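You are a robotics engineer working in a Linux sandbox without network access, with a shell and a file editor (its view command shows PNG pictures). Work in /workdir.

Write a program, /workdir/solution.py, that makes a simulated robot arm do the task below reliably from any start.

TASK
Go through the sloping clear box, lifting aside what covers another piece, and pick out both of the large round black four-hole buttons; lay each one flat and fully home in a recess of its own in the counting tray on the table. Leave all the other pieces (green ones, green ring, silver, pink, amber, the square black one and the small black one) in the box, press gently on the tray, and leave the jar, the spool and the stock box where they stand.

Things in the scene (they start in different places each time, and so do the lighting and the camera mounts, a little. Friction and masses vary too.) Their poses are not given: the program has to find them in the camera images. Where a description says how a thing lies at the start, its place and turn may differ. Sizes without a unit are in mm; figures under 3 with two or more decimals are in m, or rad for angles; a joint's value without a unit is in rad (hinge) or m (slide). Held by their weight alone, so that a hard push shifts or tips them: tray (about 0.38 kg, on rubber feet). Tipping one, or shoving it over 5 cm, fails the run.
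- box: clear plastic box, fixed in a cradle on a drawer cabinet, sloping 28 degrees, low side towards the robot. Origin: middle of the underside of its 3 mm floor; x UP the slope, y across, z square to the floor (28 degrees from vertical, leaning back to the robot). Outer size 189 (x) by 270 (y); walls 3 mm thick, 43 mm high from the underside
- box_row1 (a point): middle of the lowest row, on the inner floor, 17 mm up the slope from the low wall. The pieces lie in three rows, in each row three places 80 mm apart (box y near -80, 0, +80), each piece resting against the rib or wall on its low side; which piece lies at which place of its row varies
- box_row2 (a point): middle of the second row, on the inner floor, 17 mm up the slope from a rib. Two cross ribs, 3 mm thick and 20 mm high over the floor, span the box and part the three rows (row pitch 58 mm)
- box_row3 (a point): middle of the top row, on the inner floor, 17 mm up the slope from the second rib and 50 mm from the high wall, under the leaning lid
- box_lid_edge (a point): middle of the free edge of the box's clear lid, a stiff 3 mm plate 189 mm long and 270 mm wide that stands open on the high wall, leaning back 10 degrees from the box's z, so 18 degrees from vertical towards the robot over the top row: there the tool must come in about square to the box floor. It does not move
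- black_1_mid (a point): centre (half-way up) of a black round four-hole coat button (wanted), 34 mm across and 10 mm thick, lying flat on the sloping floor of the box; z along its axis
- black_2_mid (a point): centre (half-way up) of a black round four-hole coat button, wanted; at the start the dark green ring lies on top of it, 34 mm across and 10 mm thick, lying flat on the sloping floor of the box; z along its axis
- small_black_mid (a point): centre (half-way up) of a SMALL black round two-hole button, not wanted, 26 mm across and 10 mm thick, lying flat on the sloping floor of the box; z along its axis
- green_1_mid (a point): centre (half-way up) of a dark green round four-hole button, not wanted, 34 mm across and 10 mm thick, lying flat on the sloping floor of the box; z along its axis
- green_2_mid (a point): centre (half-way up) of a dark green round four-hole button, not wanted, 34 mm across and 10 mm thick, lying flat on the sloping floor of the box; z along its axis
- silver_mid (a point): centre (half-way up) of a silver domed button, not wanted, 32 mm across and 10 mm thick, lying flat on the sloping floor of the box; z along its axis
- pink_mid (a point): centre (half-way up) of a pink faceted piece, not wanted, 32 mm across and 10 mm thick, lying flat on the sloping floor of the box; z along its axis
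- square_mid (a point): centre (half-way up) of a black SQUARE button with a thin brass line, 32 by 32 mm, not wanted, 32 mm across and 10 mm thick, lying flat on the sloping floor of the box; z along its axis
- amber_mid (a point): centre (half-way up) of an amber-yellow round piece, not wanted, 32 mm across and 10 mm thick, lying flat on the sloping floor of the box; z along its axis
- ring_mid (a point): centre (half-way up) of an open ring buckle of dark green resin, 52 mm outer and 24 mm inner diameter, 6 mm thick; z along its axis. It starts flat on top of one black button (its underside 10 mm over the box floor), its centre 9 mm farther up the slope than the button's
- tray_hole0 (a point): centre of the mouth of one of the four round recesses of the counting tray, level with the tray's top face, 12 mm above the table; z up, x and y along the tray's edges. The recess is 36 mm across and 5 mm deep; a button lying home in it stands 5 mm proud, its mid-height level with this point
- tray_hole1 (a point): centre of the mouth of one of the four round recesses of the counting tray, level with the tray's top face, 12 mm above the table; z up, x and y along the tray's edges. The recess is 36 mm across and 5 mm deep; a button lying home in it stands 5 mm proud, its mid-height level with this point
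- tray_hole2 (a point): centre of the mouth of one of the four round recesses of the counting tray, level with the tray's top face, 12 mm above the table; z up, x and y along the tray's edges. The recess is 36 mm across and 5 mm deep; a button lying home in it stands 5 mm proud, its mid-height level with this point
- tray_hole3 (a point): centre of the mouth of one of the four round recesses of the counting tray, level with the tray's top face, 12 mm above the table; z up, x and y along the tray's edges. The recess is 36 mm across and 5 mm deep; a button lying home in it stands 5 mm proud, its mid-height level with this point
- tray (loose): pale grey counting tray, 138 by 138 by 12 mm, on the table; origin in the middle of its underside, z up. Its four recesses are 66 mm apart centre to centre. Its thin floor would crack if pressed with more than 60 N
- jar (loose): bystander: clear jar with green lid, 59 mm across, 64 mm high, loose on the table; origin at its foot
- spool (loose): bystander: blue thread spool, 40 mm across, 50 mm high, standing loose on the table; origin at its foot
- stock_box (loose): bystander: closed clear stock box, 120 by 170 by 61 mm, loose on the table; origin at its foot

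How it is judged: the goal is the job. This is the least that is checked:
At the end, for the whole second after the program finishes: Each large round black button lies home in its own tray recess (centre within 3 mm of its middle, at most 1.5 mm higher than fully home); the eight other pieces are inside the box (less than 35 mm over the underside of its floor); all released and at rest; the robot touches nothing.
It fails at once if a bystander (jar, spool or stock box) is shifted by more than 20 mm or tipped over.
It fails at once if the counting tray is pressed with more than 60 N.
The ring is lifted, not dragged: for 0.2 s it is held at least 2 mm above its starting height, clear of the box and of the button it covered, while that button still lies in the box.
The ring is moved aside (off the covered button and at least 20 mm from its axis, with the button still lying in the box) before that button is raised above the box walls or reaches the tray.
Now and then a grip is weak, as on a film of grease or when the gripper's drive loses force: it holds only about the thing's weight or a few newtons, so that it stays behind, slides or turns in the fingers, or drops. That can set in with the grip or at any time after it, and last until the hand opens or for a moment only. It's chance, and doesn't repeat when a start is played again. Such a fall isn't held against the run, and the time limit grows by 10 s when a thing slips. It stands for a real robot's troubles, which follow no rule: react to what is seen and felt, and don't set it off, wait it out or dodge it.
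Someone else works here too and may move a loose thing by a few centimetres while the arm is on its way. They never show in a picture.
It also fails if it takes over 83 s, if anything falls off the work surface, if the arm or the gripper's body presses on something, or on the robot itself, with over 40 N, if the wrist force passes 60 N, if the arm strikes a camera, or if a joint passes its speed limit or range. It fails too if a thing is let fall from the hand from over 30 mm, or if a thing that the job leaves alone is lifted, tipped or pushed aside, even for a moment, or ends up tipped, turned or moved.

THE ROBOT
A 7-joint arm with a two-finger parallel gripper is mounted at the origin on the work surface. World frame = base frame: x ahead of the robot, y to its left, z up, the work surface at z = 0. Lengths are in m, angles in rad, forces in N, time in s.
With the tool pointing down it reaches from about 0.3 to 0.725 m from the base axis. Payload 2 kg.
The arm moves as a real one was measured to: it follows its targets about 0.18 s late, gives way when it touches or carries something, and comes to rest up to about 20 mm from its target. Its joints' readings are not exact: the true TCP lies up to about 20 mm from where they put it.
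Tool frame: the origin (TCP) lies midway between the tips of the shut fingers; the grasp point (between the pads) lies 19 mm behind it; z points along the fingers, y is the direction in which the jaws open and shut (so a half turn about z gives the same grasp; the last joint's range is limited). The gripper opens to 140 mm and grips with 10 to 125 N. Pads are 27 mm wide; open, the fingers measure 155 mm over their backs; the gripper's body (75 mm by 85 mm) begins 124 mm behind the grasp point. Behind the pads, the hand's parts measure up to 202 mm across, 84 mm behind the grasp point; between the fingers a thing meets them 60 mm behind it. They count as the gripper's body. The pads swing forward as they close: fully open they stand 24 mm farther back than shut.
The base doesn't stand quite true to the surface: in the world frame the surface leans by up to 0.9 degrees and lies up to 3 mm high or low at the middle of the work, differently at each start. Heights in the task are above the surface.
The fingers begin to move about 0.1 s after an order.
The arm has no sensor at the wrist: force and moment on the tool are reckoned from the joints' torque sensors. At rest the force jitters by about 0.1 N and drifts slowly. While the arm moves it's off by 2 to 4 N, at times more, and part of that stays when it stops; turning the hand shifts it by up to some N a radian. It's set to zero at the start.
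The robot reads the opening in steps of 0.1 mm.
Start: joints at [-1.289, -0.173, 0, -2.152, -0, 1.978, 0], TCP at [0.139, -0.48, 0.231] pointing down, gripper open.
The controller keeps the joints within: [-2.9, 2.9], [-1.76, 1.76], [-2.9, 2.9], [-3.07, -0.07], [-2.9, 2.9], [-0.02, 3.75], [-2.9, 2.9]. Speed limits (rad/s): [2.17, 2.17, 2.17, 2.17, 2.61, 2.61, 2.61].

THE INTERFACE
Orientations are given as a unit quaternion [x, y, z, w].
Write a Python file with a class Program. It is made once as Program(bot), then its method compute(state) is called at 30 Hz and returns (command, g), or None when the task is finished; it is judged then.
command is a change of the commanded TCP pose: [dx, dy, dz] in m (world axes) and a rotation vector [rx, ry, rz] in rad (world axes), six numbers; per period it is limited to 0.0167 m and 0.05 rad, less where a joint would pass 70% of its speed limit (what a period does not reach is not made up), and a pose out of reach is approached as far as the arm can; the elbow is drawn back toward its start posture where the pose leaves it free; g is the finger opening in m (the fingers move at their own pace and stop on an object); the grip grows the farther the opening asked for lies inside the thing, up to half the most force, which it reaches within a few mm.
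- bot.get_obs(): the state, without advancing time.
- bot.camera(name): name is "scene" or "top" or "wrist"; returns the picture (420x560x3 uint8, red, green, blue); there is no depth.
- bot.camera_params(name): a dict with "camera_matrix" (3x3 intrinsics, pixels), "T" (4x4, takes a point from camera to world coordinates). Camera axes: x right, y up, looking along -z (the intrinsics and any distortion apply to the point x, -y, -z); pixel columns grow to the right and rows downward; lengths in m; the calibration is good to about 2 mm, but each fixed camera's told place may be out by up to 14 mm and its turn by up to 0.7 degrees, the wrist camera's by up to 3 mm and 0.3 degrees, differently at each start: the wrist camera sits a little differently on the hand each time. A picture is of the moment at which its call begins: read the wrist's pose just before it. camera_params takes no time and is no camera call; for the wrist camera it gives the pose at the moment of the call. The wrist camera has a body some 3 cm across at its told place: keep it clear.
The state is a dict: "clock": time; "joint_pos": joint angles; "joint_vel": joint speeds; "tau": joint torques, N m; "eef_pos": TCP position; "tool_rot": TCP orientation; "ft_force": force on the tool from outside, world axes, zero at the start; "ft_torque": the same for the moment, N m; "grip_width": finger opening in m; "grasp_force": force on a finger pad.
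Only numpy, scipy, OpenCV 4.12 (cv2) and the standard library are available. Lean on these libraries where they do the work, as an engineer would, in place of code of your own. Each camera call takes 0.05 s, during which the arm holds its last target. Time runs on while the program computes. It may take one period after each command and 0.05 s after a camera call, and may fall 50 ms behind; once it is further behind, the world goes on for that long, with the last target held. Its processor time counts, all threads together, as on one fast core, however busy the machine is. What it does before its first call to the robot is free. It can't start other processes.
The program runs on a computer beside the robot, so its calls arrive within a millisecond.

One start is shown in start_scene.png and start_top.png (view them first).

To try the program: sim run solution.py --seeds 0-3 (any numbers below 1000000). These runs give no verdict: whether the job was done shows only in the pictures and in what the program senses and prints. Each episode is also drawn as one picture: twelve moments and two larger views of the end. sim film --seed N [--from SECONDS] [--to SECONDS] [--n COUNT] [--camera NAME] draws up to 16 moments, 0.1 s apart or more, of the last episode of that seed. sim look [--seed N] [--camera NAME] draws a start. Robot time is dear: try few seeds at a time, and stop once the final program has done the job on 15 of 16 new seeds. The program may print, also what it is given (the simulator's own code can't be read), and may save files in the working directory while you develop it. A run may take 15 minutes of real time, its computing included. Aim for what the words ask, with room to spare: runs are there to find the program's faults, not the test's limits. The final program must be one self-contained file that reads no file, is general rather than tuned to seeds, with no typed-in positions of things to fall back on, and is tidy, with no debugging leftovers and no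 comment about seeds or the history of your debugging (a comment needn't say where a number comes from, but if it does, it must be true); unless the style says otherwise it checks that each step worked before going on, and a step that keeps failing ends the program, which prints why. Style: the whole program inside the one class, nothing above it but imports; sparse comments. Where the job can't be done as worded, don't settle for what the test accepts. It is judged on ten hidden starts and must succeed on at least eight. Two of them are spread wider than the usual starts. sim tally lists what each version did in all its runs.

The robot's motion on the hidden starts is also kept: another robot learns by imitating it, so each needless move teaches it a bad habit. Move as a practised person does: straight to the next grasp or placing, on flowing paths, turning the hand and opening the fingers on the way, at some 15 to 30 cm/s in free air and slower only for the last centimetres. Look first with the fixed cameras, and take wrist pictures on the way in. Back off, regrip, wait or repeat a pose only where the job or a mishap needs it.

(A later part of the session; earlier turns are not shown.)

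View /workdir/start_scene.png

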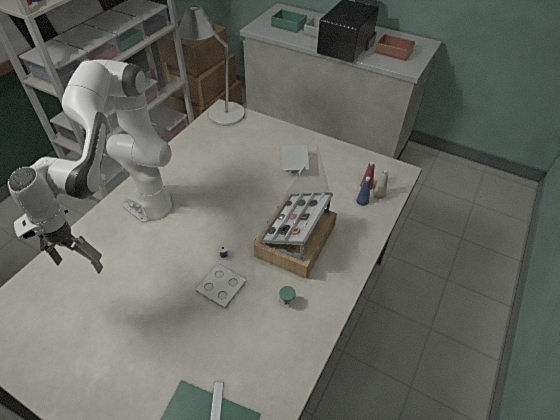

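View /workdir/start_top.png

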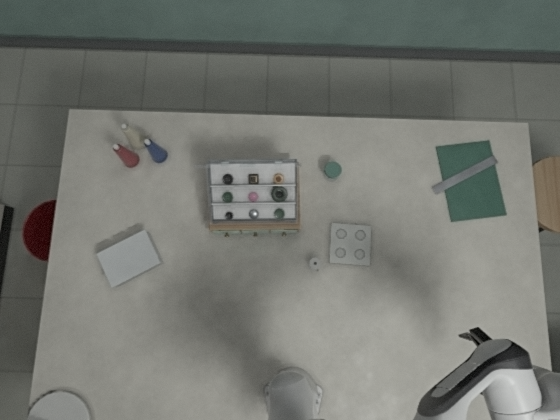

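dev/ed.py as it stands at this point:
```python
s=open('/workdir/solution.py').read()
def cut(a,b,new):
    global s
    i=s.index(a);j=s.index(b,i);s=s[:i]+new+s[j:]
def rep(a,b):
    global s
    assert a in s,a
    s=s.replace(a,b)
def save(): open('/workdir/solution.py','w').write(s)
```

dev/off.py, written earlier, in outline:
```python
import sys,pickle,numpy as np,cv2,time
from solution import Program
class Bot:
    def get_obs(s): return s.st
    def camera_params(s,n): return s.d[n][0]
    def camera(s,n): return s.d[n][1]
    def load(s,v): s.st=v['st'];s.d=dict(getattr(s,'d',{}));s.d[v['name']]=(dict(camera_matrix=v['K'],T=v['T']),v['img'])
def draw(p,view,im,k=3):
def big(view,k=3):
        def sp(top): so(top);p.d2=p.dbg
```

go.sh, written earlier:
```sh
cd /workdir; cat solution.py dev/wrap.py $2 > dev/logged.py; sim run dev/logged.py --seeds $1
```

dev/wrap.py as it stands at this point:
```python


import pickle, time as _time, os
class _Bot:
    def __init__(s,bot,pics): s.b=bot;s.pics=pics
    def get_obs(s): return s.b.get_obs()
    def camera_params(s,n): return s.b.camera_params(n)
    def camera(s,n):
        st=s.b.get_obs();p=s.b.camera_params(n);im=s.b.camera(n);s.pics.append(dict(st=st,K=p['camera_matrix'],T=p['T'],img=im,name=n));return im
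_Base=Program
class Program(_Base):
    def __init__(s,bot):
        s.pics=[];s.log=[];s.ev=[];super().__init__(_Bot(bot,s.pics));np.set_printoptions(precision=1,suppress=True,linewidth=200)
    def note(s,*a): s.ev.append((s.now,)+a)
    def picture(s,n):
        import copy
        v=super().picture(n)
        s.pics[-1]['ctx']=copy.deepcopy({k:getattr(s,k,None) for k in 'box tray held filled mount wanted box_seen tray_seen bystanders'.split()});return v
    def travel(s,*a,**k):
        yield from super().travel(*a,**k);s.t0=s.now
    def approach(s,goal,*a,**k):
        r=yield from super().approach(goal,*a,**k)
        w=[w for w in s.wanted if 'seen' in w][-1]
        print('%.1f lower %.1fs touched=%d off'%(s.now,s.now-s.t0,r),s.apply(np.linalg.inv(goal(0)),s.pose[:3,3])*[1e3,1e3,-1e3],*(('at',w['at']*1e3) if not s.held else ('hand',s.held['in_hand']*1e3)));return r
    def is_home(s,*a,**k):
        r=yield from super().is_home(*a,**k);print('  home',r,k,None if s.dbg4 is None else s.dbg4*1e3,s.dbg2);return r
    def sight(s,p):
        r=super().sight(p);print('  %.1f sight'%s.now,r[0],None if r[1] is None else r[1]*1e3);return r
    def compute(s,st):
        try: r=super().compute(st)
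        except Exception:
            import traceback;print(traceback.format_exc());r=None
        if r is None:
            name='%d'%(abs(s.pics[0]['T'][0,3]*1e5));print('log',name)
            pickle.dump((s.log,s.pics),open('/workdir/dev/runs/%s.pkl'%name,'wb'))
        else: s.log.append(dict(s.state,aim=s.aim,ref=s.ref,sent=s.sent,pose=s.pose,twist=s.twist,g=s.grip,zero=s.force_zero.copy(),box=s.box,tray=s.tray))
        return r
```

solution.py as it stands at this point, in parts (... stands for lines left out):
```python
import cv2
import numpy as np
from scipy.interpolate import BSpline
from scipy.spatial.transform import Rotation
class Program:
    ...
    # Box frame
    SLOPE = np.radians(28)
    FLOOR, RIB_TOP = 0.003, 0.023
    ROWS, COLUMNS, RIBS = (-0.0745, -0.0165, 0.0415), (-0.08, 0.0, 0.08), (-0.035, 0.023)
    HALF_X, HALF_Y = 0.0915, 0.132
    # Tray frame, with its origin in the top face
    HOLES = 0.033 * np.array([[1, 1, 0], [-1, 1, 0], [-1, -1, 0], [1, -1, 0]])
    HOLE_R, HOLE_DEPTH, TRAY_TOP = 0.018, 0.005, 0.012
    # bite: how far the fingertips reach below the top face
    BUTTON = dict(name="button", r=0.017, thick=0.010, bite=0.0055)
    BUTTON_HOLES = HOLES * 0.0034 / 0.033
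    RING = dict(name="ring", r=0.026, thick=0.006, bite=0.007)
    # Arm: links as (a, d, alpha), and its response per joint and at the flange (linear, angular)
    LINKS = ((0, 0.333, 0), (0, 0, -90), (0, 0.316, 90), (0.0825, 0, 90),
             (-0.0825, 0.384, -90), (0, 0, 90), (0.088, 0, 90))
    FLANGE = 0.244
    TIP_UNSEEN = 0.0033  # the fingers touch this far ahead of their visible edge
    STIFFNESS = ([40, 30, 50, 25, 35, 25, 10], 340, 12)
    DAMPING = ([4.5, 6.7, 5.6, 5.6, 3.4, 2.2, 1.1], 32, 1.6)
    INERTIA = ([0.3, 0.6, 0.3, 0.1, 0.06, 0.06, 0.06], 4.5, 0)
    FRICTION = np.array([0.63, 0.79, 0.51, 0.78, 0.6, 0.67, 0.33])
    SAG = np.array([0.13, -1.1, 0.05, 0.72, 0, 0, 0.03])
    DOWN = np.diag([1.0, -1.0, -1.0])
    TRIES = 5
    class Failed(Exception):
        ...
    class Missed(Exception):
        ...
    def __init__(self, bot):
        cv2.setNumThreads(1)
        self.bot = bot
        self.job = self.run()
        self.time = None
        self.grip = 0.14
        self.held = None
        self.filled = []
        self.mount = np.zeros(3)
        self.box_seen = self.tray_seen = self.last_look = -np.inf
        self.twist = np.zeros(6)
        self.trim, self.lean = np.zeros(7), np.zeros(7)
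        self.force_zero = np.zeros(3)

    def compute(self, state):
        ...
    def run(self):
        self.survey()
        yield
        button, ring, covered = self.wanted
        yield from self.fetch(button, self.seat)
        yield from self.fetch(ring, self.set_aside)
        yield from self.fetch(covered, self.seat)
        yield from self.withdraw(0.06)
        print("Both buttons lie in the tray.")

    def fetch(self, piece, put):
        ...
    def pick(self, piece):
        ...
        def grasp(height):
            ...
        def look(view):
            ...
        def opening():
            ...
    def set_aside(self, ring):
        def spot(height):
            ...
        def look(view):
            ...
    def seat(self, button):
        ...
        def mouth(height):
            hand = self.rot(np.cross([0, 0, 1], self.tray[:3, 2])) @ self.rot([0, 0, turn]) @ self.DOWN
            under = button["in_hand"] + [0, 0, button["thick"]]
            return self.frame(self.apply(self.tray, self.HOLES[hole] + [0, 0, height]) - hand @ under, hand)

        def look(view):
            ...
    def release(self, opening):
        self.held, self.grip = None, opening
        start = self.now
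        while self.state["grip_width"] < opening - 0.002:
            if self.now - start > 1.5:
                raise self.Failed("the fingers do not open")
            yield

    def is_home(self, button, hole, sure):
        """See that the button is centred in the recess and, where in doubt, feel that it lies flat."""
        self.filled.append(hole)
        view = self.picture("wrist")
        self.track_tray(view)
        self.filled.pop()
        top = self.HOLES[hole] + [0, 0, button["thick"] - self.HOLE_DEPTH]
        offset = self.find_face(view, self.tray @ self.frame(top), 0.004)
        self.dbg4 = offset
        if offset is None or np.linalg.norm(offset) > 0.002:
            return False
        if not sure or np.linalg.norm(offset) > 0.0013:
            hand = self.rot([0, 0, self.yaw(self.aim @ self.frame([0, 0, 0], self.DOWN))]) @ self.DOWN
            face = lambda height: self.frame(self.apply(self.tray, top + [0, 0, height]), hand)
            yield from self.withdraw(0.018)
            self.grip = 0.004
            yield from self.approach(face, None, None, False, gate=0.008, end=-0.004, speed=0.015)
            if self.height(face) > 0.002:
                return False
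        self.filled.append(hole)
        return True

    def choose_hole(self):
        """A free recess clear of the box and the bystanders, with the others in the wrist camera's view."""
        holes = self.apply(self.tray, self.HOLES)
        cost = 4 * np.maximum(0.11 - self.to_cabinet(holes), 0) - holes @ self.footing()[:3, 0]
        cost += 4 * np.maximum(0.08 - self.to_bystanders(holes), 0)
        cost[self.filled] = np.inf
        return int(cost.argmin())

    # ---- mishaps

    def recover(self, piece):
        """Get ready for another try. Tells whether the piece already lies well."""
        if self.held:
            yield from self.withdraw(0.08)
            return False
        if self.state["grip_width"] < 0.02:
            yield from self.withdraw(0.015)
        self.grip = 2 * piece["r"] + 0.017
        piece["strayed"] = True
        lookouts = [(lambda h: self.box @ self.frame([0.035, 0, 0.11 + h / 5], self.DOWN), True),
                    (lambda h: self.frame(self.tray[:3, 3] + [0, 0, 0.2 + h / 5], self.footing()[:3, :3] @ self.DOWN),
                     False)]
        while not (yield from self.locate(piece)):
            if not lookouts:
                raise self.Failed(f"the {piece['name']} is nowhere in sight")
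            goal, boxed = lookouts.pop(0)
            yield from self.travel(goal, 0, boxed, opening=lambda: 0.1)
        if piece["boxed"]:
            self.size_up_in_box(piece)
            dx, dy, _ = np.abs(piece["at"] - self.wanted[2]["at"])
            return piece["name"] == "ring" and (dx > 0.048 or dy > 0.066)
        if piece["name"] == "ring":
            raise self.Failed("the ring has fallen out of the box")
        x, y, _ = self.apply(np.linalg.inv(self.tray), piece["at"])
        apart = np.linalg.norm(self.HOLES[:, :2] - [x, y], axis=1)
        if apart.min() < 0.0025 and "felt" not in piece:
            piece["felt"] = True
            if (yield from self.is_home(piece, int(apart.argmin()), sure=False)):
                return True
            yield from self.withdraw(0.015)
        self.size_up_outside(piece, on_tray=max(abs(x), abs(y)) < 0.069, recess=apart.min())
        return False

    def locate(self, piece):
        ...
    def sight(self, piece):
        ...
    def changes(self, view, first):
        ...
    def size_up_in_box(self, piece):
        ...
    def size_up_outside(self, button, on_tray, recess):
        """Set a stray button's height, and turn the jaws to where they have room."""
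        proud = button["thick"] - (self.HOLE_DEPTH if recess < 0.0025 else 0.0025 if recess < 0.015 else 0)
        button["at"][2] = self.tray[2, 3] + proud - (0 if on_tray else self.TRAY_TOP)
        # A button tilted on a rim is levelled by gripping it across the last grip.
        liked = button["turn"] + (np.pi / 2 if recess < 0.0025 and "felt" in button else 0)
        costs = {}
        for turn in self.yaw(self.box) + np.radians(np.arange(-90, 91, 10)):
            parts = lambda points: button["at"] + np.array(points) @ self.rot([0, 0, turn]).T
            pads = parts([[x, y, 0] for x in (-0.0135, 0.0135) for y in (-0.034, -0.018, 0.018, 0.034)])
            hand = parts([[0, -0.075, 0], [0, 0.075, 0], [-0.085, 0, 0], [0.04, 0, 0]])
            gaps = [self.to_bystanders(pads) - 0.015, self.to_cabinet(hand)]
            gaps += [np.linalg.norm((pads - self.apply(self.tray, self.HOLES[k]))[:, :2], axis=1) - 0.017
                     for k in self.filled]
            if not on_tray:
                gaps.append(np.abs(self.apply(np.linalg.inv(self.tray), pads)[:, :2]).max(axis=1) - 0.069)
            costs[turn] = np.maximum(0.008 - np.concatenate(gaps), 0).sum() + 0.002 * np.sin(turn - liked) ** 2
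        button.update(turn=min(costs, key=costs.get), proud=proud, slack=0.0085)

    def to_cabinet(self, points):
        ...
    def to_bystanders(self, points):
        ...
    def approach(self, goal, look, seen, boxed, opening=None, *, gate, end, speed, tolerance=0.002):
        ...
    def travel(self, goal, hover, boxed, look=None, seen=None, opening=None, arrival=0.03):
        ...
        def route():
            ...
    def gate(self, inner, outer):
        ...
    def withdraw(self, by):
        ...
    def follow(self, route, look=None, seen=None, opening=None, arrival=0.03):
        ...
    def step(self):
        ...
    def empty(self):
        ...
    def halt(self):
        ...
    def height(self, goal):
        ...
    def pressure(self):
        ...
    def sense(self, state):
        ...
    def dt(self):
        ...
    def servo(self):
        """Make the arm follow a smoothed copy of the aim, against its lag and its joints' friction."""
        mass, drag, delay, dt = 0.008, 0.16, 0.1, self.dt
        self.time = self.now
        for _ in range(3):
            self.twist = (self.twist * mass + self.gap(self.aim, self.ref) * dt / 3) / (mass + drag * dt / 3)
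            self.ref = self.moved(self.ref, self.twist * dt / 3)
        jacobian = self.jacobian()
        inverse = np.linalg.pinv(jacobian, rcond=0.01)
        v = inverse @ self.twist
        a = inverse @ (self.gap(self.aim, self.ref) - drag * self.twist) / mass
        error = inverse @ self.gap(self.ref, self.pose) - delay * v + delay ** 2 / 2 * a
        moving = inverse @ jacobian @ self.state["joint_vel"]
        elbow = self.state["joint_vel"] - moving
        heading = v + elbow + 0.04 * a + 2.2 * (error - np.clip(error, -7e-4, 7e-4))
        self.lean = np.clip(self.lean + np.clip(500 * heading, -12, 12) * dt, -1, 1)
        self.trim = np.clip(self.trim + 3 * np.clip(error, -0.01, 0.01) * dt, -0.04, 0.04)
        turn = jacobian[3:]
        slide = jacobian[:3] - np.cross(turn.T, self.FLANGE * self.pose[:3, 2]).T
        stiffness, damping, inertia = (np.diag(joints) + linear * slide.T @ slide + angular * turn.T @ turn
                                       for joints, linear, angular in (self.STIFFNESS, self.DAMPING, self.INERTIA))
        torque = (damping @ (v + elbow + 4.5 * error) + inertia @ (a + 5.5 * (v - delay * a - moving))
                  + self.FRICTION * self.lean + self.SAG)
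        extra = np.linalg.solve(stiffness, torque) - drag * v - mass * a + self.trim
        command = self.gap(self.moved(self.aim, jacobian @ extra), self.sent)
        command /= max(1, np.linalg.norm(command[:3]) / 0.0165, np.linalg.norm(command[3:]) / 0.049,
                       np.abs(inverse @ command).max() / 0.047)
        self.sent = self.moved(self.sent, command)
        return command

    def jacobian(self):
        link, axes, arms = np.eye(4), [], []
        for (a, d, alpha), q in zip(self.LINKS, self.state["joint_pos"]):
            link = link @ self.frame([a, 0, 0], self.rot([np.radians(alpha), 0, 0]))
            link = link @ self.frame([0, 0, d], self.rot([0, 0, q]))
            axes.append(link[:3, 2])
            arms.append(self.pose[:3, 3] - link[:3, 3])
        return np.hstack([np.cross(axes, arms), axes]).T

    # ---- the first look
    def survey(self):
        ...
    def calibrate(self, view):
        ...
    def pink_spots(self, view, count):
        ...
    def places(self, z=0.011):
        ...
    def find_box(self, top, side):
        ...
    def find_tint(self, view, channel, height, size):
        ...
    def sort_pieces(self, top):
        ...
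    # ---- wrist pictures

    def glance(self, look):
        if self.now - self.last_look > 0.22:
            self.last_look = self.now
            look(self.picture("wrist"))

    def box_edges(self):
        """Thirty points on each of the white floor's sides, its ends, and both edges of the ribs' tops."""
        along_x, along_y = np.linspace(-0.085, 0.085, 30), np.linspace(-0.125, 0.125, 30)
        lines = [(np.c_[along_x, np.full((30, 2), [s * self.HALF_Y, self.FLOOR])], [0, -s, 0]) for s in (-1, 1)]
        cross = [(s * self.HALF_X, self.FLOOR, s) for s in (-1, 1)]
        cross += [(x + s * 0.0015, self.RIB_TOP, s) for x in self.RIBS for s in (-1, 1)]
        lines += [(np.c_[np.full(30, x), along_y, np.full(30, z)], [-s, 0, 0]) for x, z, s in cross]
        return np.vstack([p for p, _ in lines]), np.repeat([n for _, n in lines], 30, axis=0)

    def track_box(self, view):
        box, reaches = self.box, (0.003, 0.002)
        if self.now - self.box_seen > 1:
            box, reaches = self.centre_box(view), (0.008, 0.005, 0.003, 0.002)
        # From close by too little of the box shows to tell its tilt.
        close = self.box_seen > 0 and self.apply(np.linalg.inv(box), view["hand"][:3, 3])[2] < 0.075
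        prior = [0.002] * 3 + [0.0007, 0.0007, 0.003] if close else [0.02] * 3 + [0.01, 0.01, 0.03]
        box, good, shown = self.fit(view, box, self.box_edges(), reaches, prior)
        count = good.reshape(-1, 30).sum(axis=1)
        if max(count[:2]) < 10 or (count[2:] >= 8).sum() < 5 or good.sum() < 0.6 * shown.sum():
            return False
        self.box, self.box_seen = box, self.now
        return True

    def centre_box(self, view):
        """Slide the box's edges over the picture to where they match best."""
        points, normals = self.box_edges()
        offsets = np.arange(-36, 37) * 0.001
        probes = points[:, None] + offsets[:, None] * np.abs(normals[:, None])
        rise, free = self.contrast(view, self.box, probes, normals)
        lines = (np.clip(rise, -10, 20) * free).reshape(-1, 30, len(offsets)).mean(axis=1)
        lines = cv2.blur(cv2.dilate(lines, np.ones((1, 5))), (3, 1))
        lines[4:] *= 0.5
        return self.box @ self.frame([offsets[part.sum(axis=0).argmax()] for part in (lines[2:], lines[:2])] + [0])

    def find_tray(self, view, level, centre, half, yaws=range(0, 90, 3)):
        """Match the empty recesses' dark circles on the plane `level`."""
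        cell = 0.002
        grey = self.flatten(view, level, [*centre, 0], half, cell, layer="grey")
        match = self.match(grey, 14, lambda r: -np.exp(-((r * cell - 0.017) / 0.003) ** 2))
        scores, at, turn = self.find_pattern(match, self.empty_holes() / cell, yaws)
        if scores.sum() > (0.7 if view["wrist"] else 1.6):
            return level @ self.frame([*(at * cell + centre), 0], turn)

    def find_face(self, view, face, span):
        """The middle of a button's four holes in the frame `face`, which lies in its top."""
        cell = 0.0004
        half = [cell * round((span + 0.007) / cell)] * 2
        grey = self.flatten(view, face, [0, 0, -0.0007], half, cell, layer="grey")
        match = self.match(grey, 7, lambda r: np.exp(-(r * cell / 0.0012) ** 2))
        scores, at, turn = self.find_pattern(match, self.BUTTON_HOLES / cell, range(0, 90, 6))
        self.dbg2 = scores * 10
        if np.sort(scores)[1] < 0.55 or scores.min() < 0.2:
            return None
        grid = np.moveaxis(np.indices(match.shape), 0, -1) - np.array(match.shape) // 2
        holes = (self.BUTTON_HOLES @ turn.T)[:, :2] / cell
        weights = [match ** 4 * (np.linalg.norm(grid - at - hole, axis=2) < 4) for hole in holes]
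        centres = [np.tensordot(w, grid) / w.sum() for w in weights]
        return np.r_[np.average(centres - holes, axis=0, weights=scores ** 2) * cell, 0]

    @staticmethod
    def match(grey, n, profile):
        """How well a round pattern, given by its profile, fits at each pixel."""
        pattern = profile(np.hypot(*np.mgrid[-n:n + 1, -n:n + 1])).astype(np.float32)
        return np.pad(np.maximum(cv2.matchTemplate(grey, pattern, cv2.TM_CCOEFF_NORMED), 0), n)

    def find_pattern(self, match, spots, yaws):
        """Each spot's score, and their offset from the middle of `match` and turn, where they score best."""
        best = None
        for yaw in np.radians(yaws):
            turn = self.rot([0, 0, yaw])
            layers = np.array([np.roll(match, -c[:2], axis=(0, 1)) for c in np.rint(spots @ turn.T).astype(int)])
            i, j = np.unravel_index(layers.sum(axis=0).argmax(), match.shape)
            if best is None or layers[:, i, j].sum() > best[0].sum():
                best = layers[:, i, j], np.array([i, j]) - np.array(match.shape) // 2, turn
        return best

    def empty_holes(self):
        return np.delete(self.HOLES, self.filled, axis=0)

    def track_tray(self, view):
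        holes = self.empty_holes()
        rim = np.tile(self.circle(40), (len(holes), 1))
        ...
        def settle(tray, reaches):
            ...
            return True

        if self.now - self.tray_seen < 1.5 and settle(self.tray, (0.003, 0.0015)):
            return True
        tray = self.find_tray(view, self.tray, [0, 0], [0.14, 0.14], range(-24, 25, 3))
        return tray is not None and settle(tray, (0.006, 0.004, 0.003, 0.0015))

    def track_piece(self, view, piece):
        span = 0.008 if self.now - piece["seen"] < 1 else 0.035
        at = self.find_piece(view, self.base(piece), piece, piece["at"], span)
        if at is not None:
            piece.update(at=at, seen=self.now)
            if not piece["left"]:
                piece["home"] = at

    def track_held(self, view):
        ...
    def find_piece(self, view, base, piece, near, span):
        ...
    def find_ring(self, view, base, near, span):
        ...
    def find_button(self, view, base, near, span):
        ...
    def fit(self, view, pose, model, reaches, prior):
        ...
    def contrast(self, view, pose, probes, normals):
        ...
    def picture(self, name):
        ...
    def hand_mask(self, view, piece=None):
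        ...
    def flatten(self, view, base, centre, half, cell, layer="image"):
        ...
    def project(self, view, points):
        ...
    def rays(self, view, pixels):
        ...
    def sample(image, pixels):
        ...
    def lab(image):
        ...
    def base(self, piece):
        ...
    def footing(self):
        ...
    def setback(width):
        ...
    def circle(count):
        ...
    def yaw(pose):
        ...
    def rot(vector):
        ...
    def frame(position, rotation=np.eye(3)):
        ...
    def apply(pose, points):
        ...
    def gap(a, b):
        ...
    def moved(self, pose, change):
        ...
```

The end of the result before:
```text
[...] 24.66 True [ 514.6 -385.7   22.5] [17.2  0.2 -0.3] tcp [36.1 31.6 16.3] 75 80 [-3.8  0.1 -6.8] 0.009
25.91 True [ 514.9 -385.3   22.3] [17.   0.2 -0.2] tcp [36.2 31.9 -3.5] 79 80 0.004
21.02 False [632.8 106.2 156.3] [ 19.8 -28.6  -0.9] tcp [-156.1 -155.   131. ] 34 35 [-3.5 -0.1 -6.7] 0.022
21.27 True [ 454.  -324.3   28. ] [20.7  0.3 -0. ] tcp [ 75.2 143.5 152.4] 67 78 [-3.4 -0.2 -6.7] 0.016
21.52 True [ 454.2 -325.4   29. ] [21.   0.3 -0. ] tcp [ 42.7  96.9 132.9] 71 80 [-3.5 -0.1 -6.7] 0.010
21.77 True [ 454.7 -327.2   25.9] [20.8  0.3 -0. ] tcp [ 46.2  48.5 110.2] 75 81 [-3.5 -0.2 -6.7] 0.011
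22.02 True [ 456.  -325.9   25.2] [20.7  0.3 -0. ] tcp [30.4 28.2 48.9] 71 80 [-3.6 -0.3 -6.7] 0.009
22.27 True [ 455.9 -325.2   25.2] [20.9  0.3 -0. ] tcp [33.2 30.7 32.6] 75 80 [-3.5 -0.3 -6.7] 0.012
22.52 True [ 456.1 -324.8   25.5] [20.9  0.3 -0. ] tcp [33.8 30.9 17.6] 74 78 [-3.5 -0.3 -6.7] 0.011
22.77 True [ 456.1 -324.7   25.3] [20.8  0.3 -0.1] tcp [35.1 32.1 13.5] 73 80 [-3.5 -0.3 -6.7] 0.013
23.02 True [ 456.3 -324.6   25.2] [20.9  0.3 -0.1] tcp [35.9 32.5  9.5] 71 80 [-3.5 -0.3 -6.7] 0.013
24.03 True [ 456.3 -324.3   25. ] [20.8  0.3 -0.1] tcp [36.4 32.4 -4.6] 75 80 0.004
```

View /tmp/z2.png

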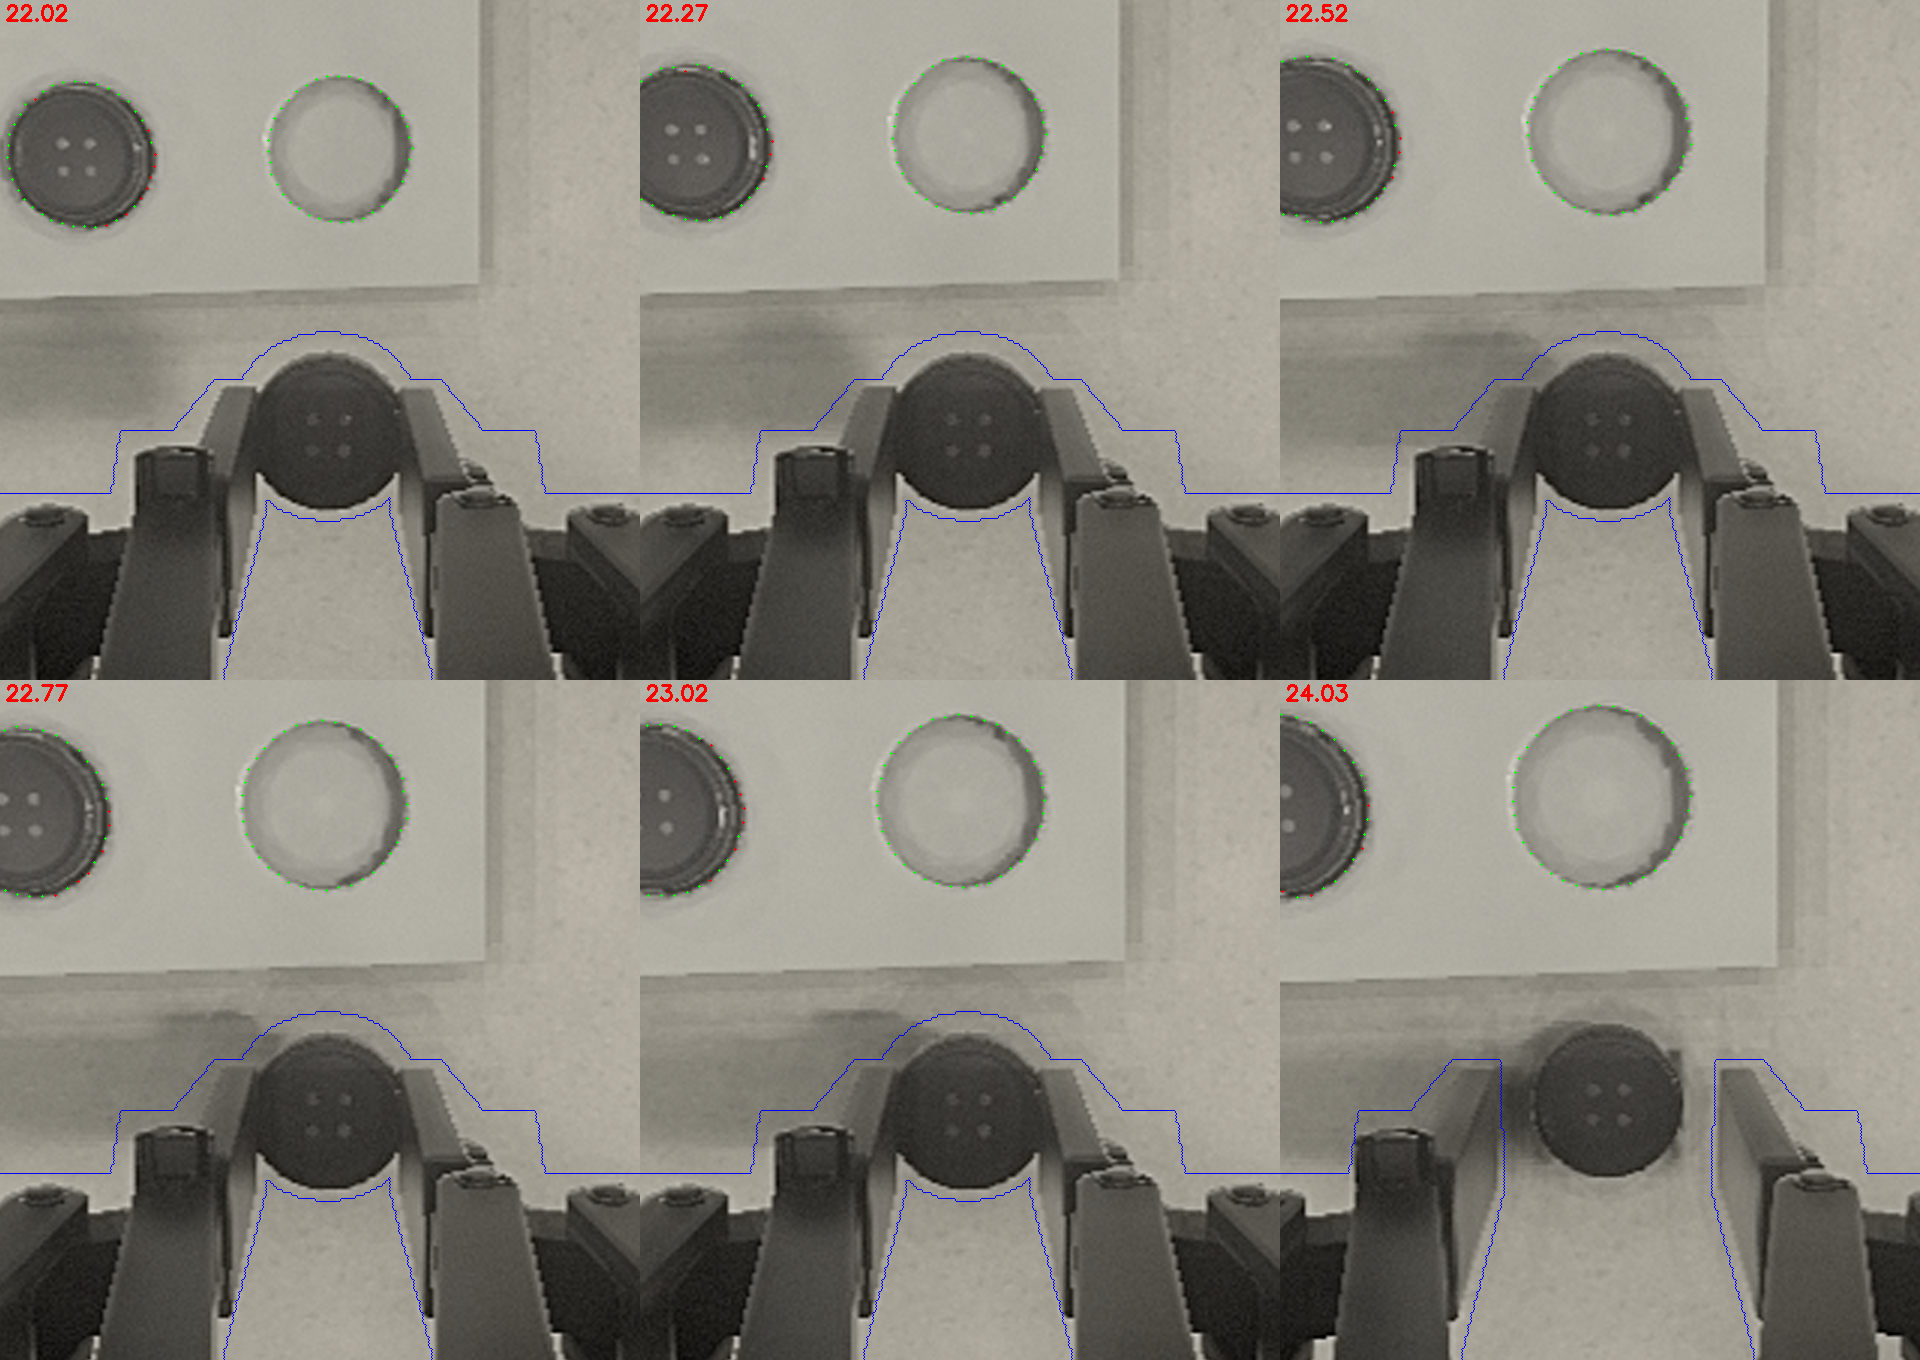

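```bash
cd /workdir/dev; python3 - <<'E'
from ed import *
cut("    def box_edges(","    def find_face(",'''    def box_edges(self):
        """Thirty points on each of the white floor's sides, its ends, and both edges of the ribs' tops."""
        along_x, along_y = np.linspace(-0.085, 0.085, 30), np.linspace(-0.125, 0.125, 30)
        lines = [(np.c_[along_x, np.full((30, 2), [s * self.HALF_Y, self.FLOOR])], [0, -s, 0]) for s in (-1, 1)]
        cross = [(s * self.HALF_X, self.FLOOR, s) for s in (-1, 1)]
        cross += [(x + s * 0.0015, self.RIB_TOP, s) for x in self.RIBS for s in (-1, 1)]
        lines += [(np.c_[np.full(30, x), along_y, np.full(30, z)], [-s, 0, 0]) for x, z, s in cross]
        return np.vstack([p for p, _ in lines]), np.repeat([n for _, n in lines], 30, axis=0)

    def track_box(self, view):
        points, normals = self.box_edges()
        eye = self.apply(np.linalg.inv(self.box), view["T"][:3, 3])
        # Seen from outside, the cradle hides the near edge of the floor.
        hidden = (np.sum((eye - points) * normals, axis=1) < -0.015) & (points[:, 2] == self.FLOOR)
        points[hidden] *= 100
        # From close by too little of the box shows to tell its tilt.
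        close = self.box_seen > 0 and eye[2] < 0.3
        prior = [0.002] * 3 + [0.0007, 0.0007, 0.003] if close else [0.02] * 3 + [0.01, 0.01, 0.03]

        def settle(box, reaches):
            box, *flags = self.fit(view, box, (points, normals), reaches, prior)
            good, shown = (flag.reshape(-1, 30).sum(axis=1) for flag in flags)
            sides = max(good[:2]) >= 10 and all(good[:2] >= 0.4 * shown[:2] - 2)
            if not sides or (good[2:] >= 8).sum() < 4 or good.sum() < 0.6 * shown.sum():
                return False
            self.box, self.box_seen = box, self.now
            return True

        return (self.box_seen > 0 and settle(self.box, (0.004, 0.002))
                or settle(self.centre_box(view, points, normals), (0.008, 0.005, 0.003, 0.002)))

    def centre_box(self, view, points, normals):
        """Slide the box's edges over the picture to where they match best."""
        offsets = np.arange(-36, 37) * 0.001
        probes = points[:, None] + offsets[:, None] * np.abs(normals[:, None])
        rise, free = self.contrast(view, self.box, probes, normals)
        lines = (np.clip(rise, -10, 20) * free).reshape(-1, 30, len(offsets)).mean(axis=1)
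        lines = cv2.blur(cv2.dilate(lines, np.ones((1, 5))), (3, 1))
        lines[4:] *= 0.5
        return self.box @ self.frame([offsets[part.sum(axis=0).argmax()] for part in (lines[2:], lines[:2])] + [0])

    def find_tray(self, view, level, centre, half, yaws=range(0, 90, 3)):
        """Match the recesses' dark circles on the plane `level`. It takes three to tell which is which."""
        cell = 0.002
        window = (level, [*centre, 0], half, cell)
        match = self.match(self.flatten(view, *window, layer="grey"), 14,
                           lambda r: -np.exp(-((r * cell - 0.017) / 0.003) ** 2))
        match *= self.flatten(view, *window, layer="free")
        scores, at, turn = self.find_pattern(match, self.HOLES / cell, yaws)
        self.dbg5 = scores * 10
        if np.sort(scores)[1] > 0.3:
            return level @ self.frame([*(at * cell + centre), 0], turn)

    def track_tray(self, view):
        holes = np.delete(self.HOLES, self.filled, axis=0)
        rim = np.tile(self.circle(40), (len(holes), 1))
        out = np.repeat(self.circle(4), 20, axis=0)
        outline = self.TRAY_HALF * out + np.tile(np.linspace(-0.062, 0.062, 20), 4)[:, None] * np.cross([0, 0, 1], out)
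        model = np.vstack([np.repeat(holes, 40, axis=0) + self.HOLE_R * rim, outline]), np.vstack([rim, -out])
        close = self.now - self.tray_seen < 1 and view["hand"][2, 3] - self.tray[2, 3] < 0.05
        prior = [0.003] * 3 + [0.002, 0.002, 0.02] if close else [0.02] * 3 + [0.008, 0.008, 0.1]

        def settle(tray, reaches):
            tray, good, shown = self.fit(view, tray, model, reaches, prior)
            if good[:len(rim)].sum() < max(0.55 * shown[:len(rim)].sum(), 35):
                return False
            self.tray, self.tray_seen = tray, self.now
            return True

        if self.tray_seen > 0 and settle(self.tray, (0.004, 0.0025, 0.0015)):
            return True
        tray = self.find_tray(view, self.tray, [0, 0], [0.14, 0.14], range(-24, 25, 3))
        return tray is not None and settle(tray, (0.006, 0.004, 0.003, 0.0015))

''')
cut("    def empty_holes","    def track_piece","")
rep("HOLE_R, HOLE_DEPTH, TRAY_TOP = 0.018, 0.005, 0.012","HOLE_R, HOLE_DEPTH, TRAY_TOP, TRAY_HALF = 0.018, 0.005, 0.012, 0.069")
rep("< 0.069, recess","< self.TRAY_HALF, recess");rep(".max(axis=1) - 0.069",".max(axis=1) - self.TRAY_HALF")
save()
E
cd ..; cat > dev/seq.py <<'E'
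from off import *
import glob
from scipy.spatial.transform import Rotation as R
for n in sys.argv[1:]:
    box=tray=None;bs=ts=-np.inf;out='';prev=None
    for p,view,t in replay(n):
        if not view['wrist']: continue
        if box is None: box,tray=p.box,p.tray
        p.box,p.tray,p.box_seen,p.tray_seen=box,tray,bs,ts
        totray=(p.held and p.held['name']=='button') or (prev and p.pose[2,3]<.05)
        if totray:
            if not p.held:
                h=np.linalg.norm(p.apply(p.tray,p.HOLES)-p.pose[:3,3],axis=1).argmin()
                p.filled=list(set(p.filled+[h]))
            ok=p.track_tray(view);F=p.tray;q=p.apply(np.linalg.inv(F),p.pose[:3,3])*1e3
            out+=('T' if ok else 't')
            if not p.held:
                r=np.where(p.fitdbg[2],p.fitdbg[3],np.nan)[-80:].reshape(4,20)*1e3
                out+=f' [tcp {q} tilt {R.from_matrix(F[:3,:3]).as_euler("ZYX",degrees=True)[1:]} edge {np.nanmedian(r,1)}]\n      '
        else:
            ok=p.track_box(view);out+=('B' if ok else 'b')
            if ok and np.linalg.norm((p.box-box)[:3,3])>.004: out+='(%d,%d,%d)'%tuple((np.linalg.inv(box)@p.box)[:3,3]*1e3)
        prev=totray;box,tray,bs,ts=p.box,p.tray,p.box_seen,p.tray_seen
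    print(n,out)
E
python3 dev/seq.py 32603 32563 36365 29633 35430 34475 36693 30979 31713 2>/dev/null; python3 dev/off.py | wc -l
```

```text
32603 bbbB(19,-7,-5)BBBBBTTTTTTTTT [tcp [ 33.3 -36.1  -0.6] tilt [ 1.4 -0.5] edge [ 0.  -0.2  0.1 -0.1]]
      bBBBBBBbB(0,3,0)BBbBBBBBBBBBBBBBBBBBBTTTTTTTTT [tcp [-32.3 -36.8  -0.4] tilt [ 1.1 -0.4] edge [ 0.  -0.  -0.1 -0. ]]
      
32563 B(11,-8,-3)BBBBBBBBtTTTTTTTT [tcp [ 35.  -37.    0.8] tilt [ 0.4 -0.2] edge [ 0.1 -0.1  0.1 -0.1]]
      bbBBBBBBBBBBBBBBBBBBBBBBBBBBBBTTTTTTTTTT [tcp [-31.8 -36.3  -0.4] tilt [ 0.2 -0. ] edge [ 0.  -0.1 -0.  -0.1]]
      
36365 bbB(13,-6,0)BBBBBBBTTTTTTTTT [tcp [ 33.8 -36.4  -0.8] tilt [ 1.3 -0. ] edge [ 0.  -0.1  0.1 -0.1]]
      bbbBBBBBbBBBbBBBBBBBBBBB(0,3,1)BBBBBTTTTTTTTT [tcp [-32.4 -36.2  -0.6] tilt [ 0.9 -0.1] edge [ 0. -0. -0. -0.]]
      
29633 bB(15,-5,11)BBBBBBBBTTTTTTTTT [tcp [ 36.5 -34.   -0.9] tilt [-1.  -0.7] edge [-0.1  0.  -0.1  0.1]]
      bBBBBBBBBBBbBBBBBBBBBBBBBBBBBBTTTTTTTT [tcp [36.6 31.8 -1. ] tilt [-1.2 -1.2] edge [-0. -0.  0.  0.]]
      
35430 bbB(12,0,12)BBBBBBTTTTTTTTT [tcp [ 34.4 -36.1  -1.1] tilt [ 1.2 -0.1] edge [ 0.2 -0.2  0.1 -0.1]]
      bBBBBBBBBBBBBBBBBBBBBBBBBBBTTTTTTTTT [tcp [-31.8 -36.2  -0.7] tilt [1.  0.1] edge [ 0.  -0.  -0.1  0. ]]
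      
34475 B(-3,-10,7)BBBBBBBttTTTTTTTT [tcp [ 36.3 -33.5  -0.5] tilt [ 0.7 -0.7] edge [-0.1 -0.  -0.2  0.2]]
      bbBBBBBBBBBBBBBBBBBBbBBBBtTTTTTTTTT [tcp [102.3  31.9  -0.5] tilt [ 0.8 -1.7] edge [-0.3  0.1  nan  0.2]]
      T [tcp [102.2  32.   -0.6] tilt [ 0.8 -1.7] edge [-0.3  0.1  nan  0.2]]
      T [tcp [102.3  32.   -0.8] tilt [ 0.8 -1.7] edge [-0.3  0.1  nan  0.2]]
      t [tcp [102.3  32.   -0.8] tilt [ 0.8 -1.7] edge [-0.2  0.1  nan  0.1]]
      
36693 bbbB(8,-9,-5)BBBBTTTTTTTTTT [tcp [ 36.  -34.5  -1.7] tilt [ 0.8 -1.3] edge [-0.4  0.  -0.1  0.1]]
      bBBBBBBBBBBBBBBBBBBBBBBBBBBBBBBBTTTTTTTTT [tcp [36.4 31.9 -0.7] tilt [ 0.3 -1.9] edge [-0.2  0.  -0.1  0.1]]
      
30979 bbB(28,-5,5)BB(-1,-2,-5)BBBBtTTTTTTTTT [tcp [ 33.9 -36.2  -0.5] tilt [ 0.9 -0.6] edge [-0.  -0.1  0.  -0. ]]
      bbbB(2,-1,6)BBBBBBBBBBBBBBBBBbBBBBBTTTTTTTTT [tcp [-32.2 -36.3  -0.1] tilt [ 0.9 -0.4] edge [ 0.  -0.  -0.1 -0.1]]
      
31713 bbbB(12,-15,9)BBBBBtTTTTTTTTT [tcp [ 34.  -36.6  -1.2] tilt [ 1.  -1.3] edge [ 0.  -0.1  0.1  0. ]]
      bB(2,2,-4)BBbB(-1,-2,4)BBBBBBBBBBBBBBBBBBBBTTTTTTTTTT [tcp [-31.5 -36.6  -0.9] tilt [ 0.7 -1.6] edge [-0.   0.  -0.1  0. ]]
      
25
```

```bash
cd /workdir/dev; python3 - <<'E'
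from ed import *
cut("        yield from self.withdraw(0.06)","    def pick(",'''        for _ in range(3):
            yield from self.withdraw(0.06)
            astray = self.missing((button, covered))
            if astray is None:
                print("Both buttons lie in the tray.")
                return
            print(f"{self.now:.1f} s, button: it is no longer in its recess")
            self.filled.remove(astray["hole"])
            yield from self.fetch(astray, self.seat, lost=True)
        raise self.Failed("the buttons do not stay in their recesses")

    def missing(self, buttons):
        view = self.picture("wrist")
        self.track_tray(view)
        for button in buttons:
            top = self.seated_top(button["hole"])
            in_sight = self.sample(view["free"], self.project(view, top[:3, 3] + 0.007 * self.circle(8)[None])).all()
            offset = self.find_face(view, top, 0.004)
            self.dbg6.append((in_sight, offset))
            if in_sight and (offset is None or np.linalg.norm(offset) > 0.0025):
                return button

    def fetch(self, piece, put, lost=False):
        for attempt in range(self.TRIES):
            try:
                if (attempt or lost) and (yield from self.recover(piece)):
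                    return
                if not self.held:
                    yield from self.pick(piece)
                yield from put(piece)
                return
            except self.Missed as why:
                print(f"{self.now:.1f} s, {piece['name']}: {why}")
        raise self.Failed(f"the {piece['name']} could not be moved in {self.TRIES} tries")

''')
cut("    def is_home(","    def choose_hole",'''    def is_home(self, button, hole, sure):
        """See that the button is centred in the recess and, where in doubt, feel that it lies flat."""
        view = self.picture("wrist")
        self.track_tray(view, hidden=[hole])
        offset = self.find_face(view, self.seated_top(hole), 0.004)
        self.dbg4 = offset
        if offset is None or np.linalg.norm(offset) > 0.002:
            return False
        if not sure or np.linalg.norm(offset) > 0.0014:
            hand = self.upright(self.yaw(self.aim @ self.frame(np.zeros(3), self.DOWN)))
            face = lambda height: self.frame(self.apply(self.seated_top(hole), [0, 0, height]), hand)
            yield from self.withdraw(0.016)
            self.grip = 0.004
            yield from self.approach(face, None, None, False, gate=0.008, end=-0.004, speed=0.015)
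            if self.height(face) > 0.0018:
                return False
        button["hole"] = hole
        self.filled.append(hole)
        return True

    def seated_top(self, hole):
        return self.tray @ self.frame(self.HOLES[hole] + [0, 0, self.BUTTON["thick"] - self.HOLE_DEPTH])

    def upright(self, turn):
        """The hand's rotation square to the table."""
        return self.tray[:3, :3] @ self.rot([0, 0, turn - self.yaw(self.tray)]) @ self.DOWN

''')
rep("hand = self.rot(np.cross([0, 0, 1], self.tray[:3, 2])) @ self.rot([0, 0, turn]) @ self.DOWN","hand = self.upright(turn)")
rep('''    def track_tray(self, view):
        holes = np.delete(self.HOLES, self.filled, axis=0)''','''    def track_tray(self, view, hidden=()):
        holes = np.delete(self.HOLES, [*self.filled, *hidden], axis=0)''')
rep("        self.filled = []\n","        self.filled = []\n        self.dbg6 = []\n")
save()
w=open('wrap.py').read().replace("print('log',name)","print('log',name,[(bool(a),None if b is None else b[:2]*1e3) for a,b in s.dbg6])")
open('wrap.py','w').write(w)
E
cd ..; bash dev/go.sh 9-9;  bash dev/go.sh 13-19
```

```text
seed 9: ran (26.91 s, 0.34 s of it while the program computed)
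  peaks (forces smoothed over 0.04 s; joint_speed as a share of its limit): {'wrist_N': 7.26, 'joint_speed': 0.32}; upsets: ['tray was moved 22 mm at 8.0 s']
  printed:
    5.3 lower 1.0s touched=0 off [-0.  -0.2  1. ] at [41.3 85.7 13. ]
    10.2 lower 1.0s touched=1 off [ 0.  -0.  -3.5] hand [-3.7 -0.4 -6.7]
      home True {'sure': True} [ 0.2 -0.4  0. ] [9.1 8.2 8.9 9.2]
    14.7 lower 1.2s touched=0 off [-0.1  0.2  1.1] at [-7.1  3.9 19. ]
    17.2 lower 1.0s touched=0 off [-0.  -0.1  0.6] hand [-0.5 -0.1 -9. ]
    19.6 lower 0.9s touched=0 off [-0.1  0.5  1. ] at [-16.8   3.9  13. ]
    24.2 lower 1.3s touched=1 off [ 0.2 -0.1 -4.2] hand [-3.3 -0.3 -6.3]
      home True {'sure': True} [ 0.3 -0.3  0. ] [8.7 8.9 9.  8.9]
    Both buttons lie in the tray.
    log 34475 [(True, array([-0.1, -0.5])), (True, array([ 0.2, -0.3]))]
seed 9 drawn, picture: /workdir/pics/film_45_9.png
1 run
seed 13: ran (28.47 s, 0.39 s of it while the program computed)
  peaks (forces smoothed over 0.04 s; joint_speed as a share of its limit): {'wrist_N': 8.24, 'joint_speed': 0.49}; upsets: ['tray was moved 32 mm at 1.5 s']
  printed:
    5.5 lower 0.9s touched=0 off [-0.1 -0.1  0.8] at [41.7  2.5 13. ]
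    10.3 lower 1.2s touched=1 off [ 0.1  0.1 -3.8] hand [-3.2 -0.2 -6.9]
      home True {'sure': True} [-0.3 -0.1  0. ] [9.3 9.2 9.4 9.6]
    15.6 lower 1.7s touched=0 off [0.5 0.3 0.8] at [-6.9 83.  19. ]
    18.1 lower 1.0s touched=0 off [0.1 1.4 1.4] hand [-1.   0.  -9.6]
    20.5 lower 0.9s touched=0 off [-0.1 -0.3  1.4] at [-16.6  83.8  13. ]
    25.8 lower 1.2s touched=1 off [ 0.1  0.  -3.3] hand [-3.5 -0.2 -6.5]
      home True {'sure': True} [-0.4 -0.1  0. ] [9.3 9.2 9.5 9.1]
    Both buttons lie in the tray.
    log 36163 [(False, None), (True, array([-0.3, -0.2]))]
seed 14: ran (25.42 s, 0.28 s of it while the program computed)
  peaks (forces smoothed over 0.04 s; joint_speed as a share of its limit): {'wrist_N': 8.04, 'joint_speed': 0.5}
  printed:
    5.4 lower 0.9s touched=0 off [-0.1 -0.2  1. ] at [41.6 78.8 13. ]
    9.9 lower 1.1s touched=1 off [-0.1  0.  -4.2] hand [-3.2 -0.1 -6.7]
      home True {'sure': True} [-0.1 -0.7  0. ] [9.3 8.6 8.7 9.4]
    13.4 lower 0.9s touched=0 off [-0.3 -0.1  1.2] at [-7.2  2.6 19. ]
    15.9 lower 0.9s touched=0 off [-0.  -0.3  1.5] hand [-0.4 -0.  -9.5]
    18.3 lower 0.9s touched=0 off [-0.2  0.5  1.5] at [-16.8   1.4  13. ]
    22.8 lower 1.2s touched=1 off [-0.1  0.2 -3.9] hand [-3.2 -0.1 -6.8]
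      home True {'sure': True} [-0.  -0.6  0. ] [9.1 8.3 8.9 9.3]
    Both buttons lie in the tray.
    log 33572 [(False, array([-0.2, -0.8])), (True, array([-0.1, -0.5]))]
seed 15: ran (23.9 s, 0.27 s of it while the program computed)
  peaks (forces smoothed over 0.04 s; joint_speed as a share of its limit): {'wrist_N': 7.51, 'joint_speed': 0.38}
  printed:
    5.1 lower 0.9s touched=0 off [-0.1 -0.1  1.1] at [ 41.4 -83.5  13. ]
    9.2 lower 1.2s touched=1 off [ 0.   0.2 -4.1] hand [-3.4  0.1 -6.7]
      home True {'sure': True} [-0.8 -0.1  0. ] [5.4 7.6 8.7 7.9]
    12.5 lower 0.9s touched=0 off [-0.3 -0.2  1.3] at [ -7.4 -79.   19. ]
    14.9 lower 1.0s touched=0 off [-0.   0.1  1.2] hand [-1.   0.  -9.5]
    17.2 lower 0.9s touched=0 off [0.2 0.2 0.9] at [-16.7 -81.8  13. ]
    21.2 lower 1.0s touched=1 off [ 0.1 -0.1 -2.8] hand [-3.9  0.  -7.2]
      home True {'sure': True} [-0.2 -0.2  0. ] [8.4 8.9 8.9 8.7]
    Both buttons lie in the tray.
    log 32338 [(False, array([-0.8, -0.2])), (True, array([-0.1, -0.1]))]
seed 16: ran (25.21 s, 0.42 s of it while the program computed)
  peaks (forces smoothed over 0.04 s; joint_speed as a share of its limit): {'wrist_N': 7.23, 'joint_speed': 0.38}; upsets: ['tray was moved 20 mm at 7.2 s']
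  printed:
    5.2 lower 0.9s touched=0 off [-0.1 -0.2  1. ] at [41.3  1.  13. ]
    9.8 lower 1.1s touched=1 off [ 0.1 -0.  -4.9] hand [-3.7  0.1 -6.8]
      home True {'sure': True} [ 0.1 -0.4  0. ] [9.6 9.5 8.5 9.2]
    13.5 lower 0.9s touched=0 off [-0.1 -0.2  1.2] at [ -7.2 -78.6  19. ]
    16.0 lower 1.0s touched=0 off [-0.  -0.3  1.5] hand [-0.6  0.1 -9.5]
    18.4 lower 0.9s touched=0 off [-0.1  0.3  1.4] at [-16.9 -81.7  13. ]
    22.5 lower 1.2s touched=1 off [ 0.2 -0.2 -4.3] hand [-3.7  0.1 -6.7]
      home True {'sure': True} [ 0.3 -0.3  0. ] [9.5 9.1 8.9 9.2]
    Both buttons lie in the tray.
    log 32353 [(False, array([ 0. , -0.6])), (True, array([ 0.3, -0.3]))]
seed 17: ran (24.48 s, 0.23 s of it while the program computed)
  peaks (forces smoothed over 0.04 s; joint_speed as a share of its limit): {'wrist_N': 7.23, 'joint_speed': 0.38}
  printed:
    4.8 lower 1.0s touched=0 off [-0.  -0.2  1. ] at [ 41.6 -80.1  13. ]
    9.0 lower 1.1s touched=1 off [ 0.1 -0.1 -3.2] hand [-3.3 -0.2 -6.6]
      home True {'sure': True} [ 0.2 -0.1  0. ] [9.2 9.2 9.  9.2]
    12.6 lower 0.9s touched=0 off [-0.  -0.4  1.1] at [ -7.1 -78.9  19. ]
    15.0 lower 1.0s touched=0 off [ 0.1 -0.3  1.3] hand [-0.6  0.1 -9.5]
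    17.3 lower 0.9s touched=0 off [-0.2  0.   1.3] at [-16.8 -78.9  13. ]
    21.8 lower 1.3s touched=1 off [ 0.2 -0.1 -5.2] hand [-3.5 -0.3 -6.6]
      home True {'sure': True} [-0.4 -0.3  0. ] [9.4 9.1 9.1 9.2]
    Both buttons lie in the tray.
    log 34415 [(True, array([ 0. , -0.1])), (True, array([-0., -0.]))]
seed 18: ran (30.59 s, 0.28 s of it while the program computed)
  peaks (forces smoothed over 0.04 s; joint_speed as a share of its limit): {'wrist_N': 6.57, 'joint_speed': 0.42}; upsets: ['tray was moved 35 mm at 7.6 s']
  printed:
    5.2 lower 1.0s touched=0 off [0.2 0.4 0.6] at [40.6 -0.6 13. ]
    9.9 lower 0.9s touched=1 off [-0.3 -0.  -1.5] hand [-4.8 -0.2 -6.9]
    11.3 lower 1.0s touched=1 off [-0.3  0.1 -1.6] hand [-4.8 -0.1 -6.9]
    13.8 lower 1.3s touched=1 off [-0.1  0.  -0.1] at [ 522.4 -351.6   28.6]
      home True {'sure': np.False_} [ 0.5 -0.4  0. ] [9.6 9.4 9.3 9.6]
    18.3 lower 1.2s touched=0 off [0.3 0.4 1. ] at [-6.9 75.9 19. ]
    20.8 lower 0.9s touched=0 off [0.1 0.7 1.5] hand [-0.8  0.1 -9.9]
    23.2 lower 0.9s touched=0 off [-0.4 -0.7  0.6] at [-16.7  75.2  13. ]
    27.9 lower 1.1s touched=1 off [-0.1  0.1 -4. ] hand [-4.  -0.1 -6.8]
      home True {'sure': True} [ 0.  -0.8  0. ] [9.4 9.4 9.5 9.6]
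    Both buttons lie in the tray.
    log 32096 [(True, array([ 0.3, -0.5])), (True, array([-0. , -0.8]))]
seed 19: ran (24.95 s, 0.32 s of it while the program computed)
  peaks (forces smoothed over 0.04 s; joint_speed as a share of its limit): {'wrist_N': 7.06, 'joint_speed': 0.46}
  printed:
    5.4 lower 0.9s touched=0 off [-0.1 -0.1  0.6] at [41.3  1.6 13. ]
    9.6 lower 1.0s touched=1 off [ 0.1 -0.2 -2.1] hand [-3.6  0.  -6.9]
      home True {'sure': True} [ 0.5 -0.1  0. ] [8.7 8.8 8.7 9. ]
    13.1 lower 0.9s touched=0 off [-0.2 -0.6  1.2] at [ -7.  -80.7  19. ]
    15.8 lower 1.1s touched=0 off [0.2 0.2 1.2] hand [-0.8  0.1 -9.4]
    18.2 lower 1.0s touched=0 off [-0.2  0.1  0.9] at [-16.8 -82.3  13. ]
    22.3 lower 1.3s touched=1 off [-0.5  0.1 -3.8] hand [-5.   0.1 -6.6]
      home True {'sure': True} [-0.5 -0.7  0. ] [8.6 9.2 8.6 8.8]
    Both buttons lie in the tray.
    log 34112 [(True, array([ 0.3, -0.4])), (True, array([-0.5, -0.7]))]
seed 13 drawn, picture: /workdir/pics/film_52_13.png
seed 14 drawn, picture: /workdir/pics/film_52_14.png
seed 15 drawn, picture: /workdir/pics/film_52_15.png
seed 16 drawn, picture: /workdir/pics/film_52_16.png
seed 17 drawn, picture: /workdir/pics/film_52_17.png
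seed 18 drawn, picture: /workdir/pics/film_52_18.png
seed 19 drawn, picture: /workdir/pics/film_52_19.png
7 run
```

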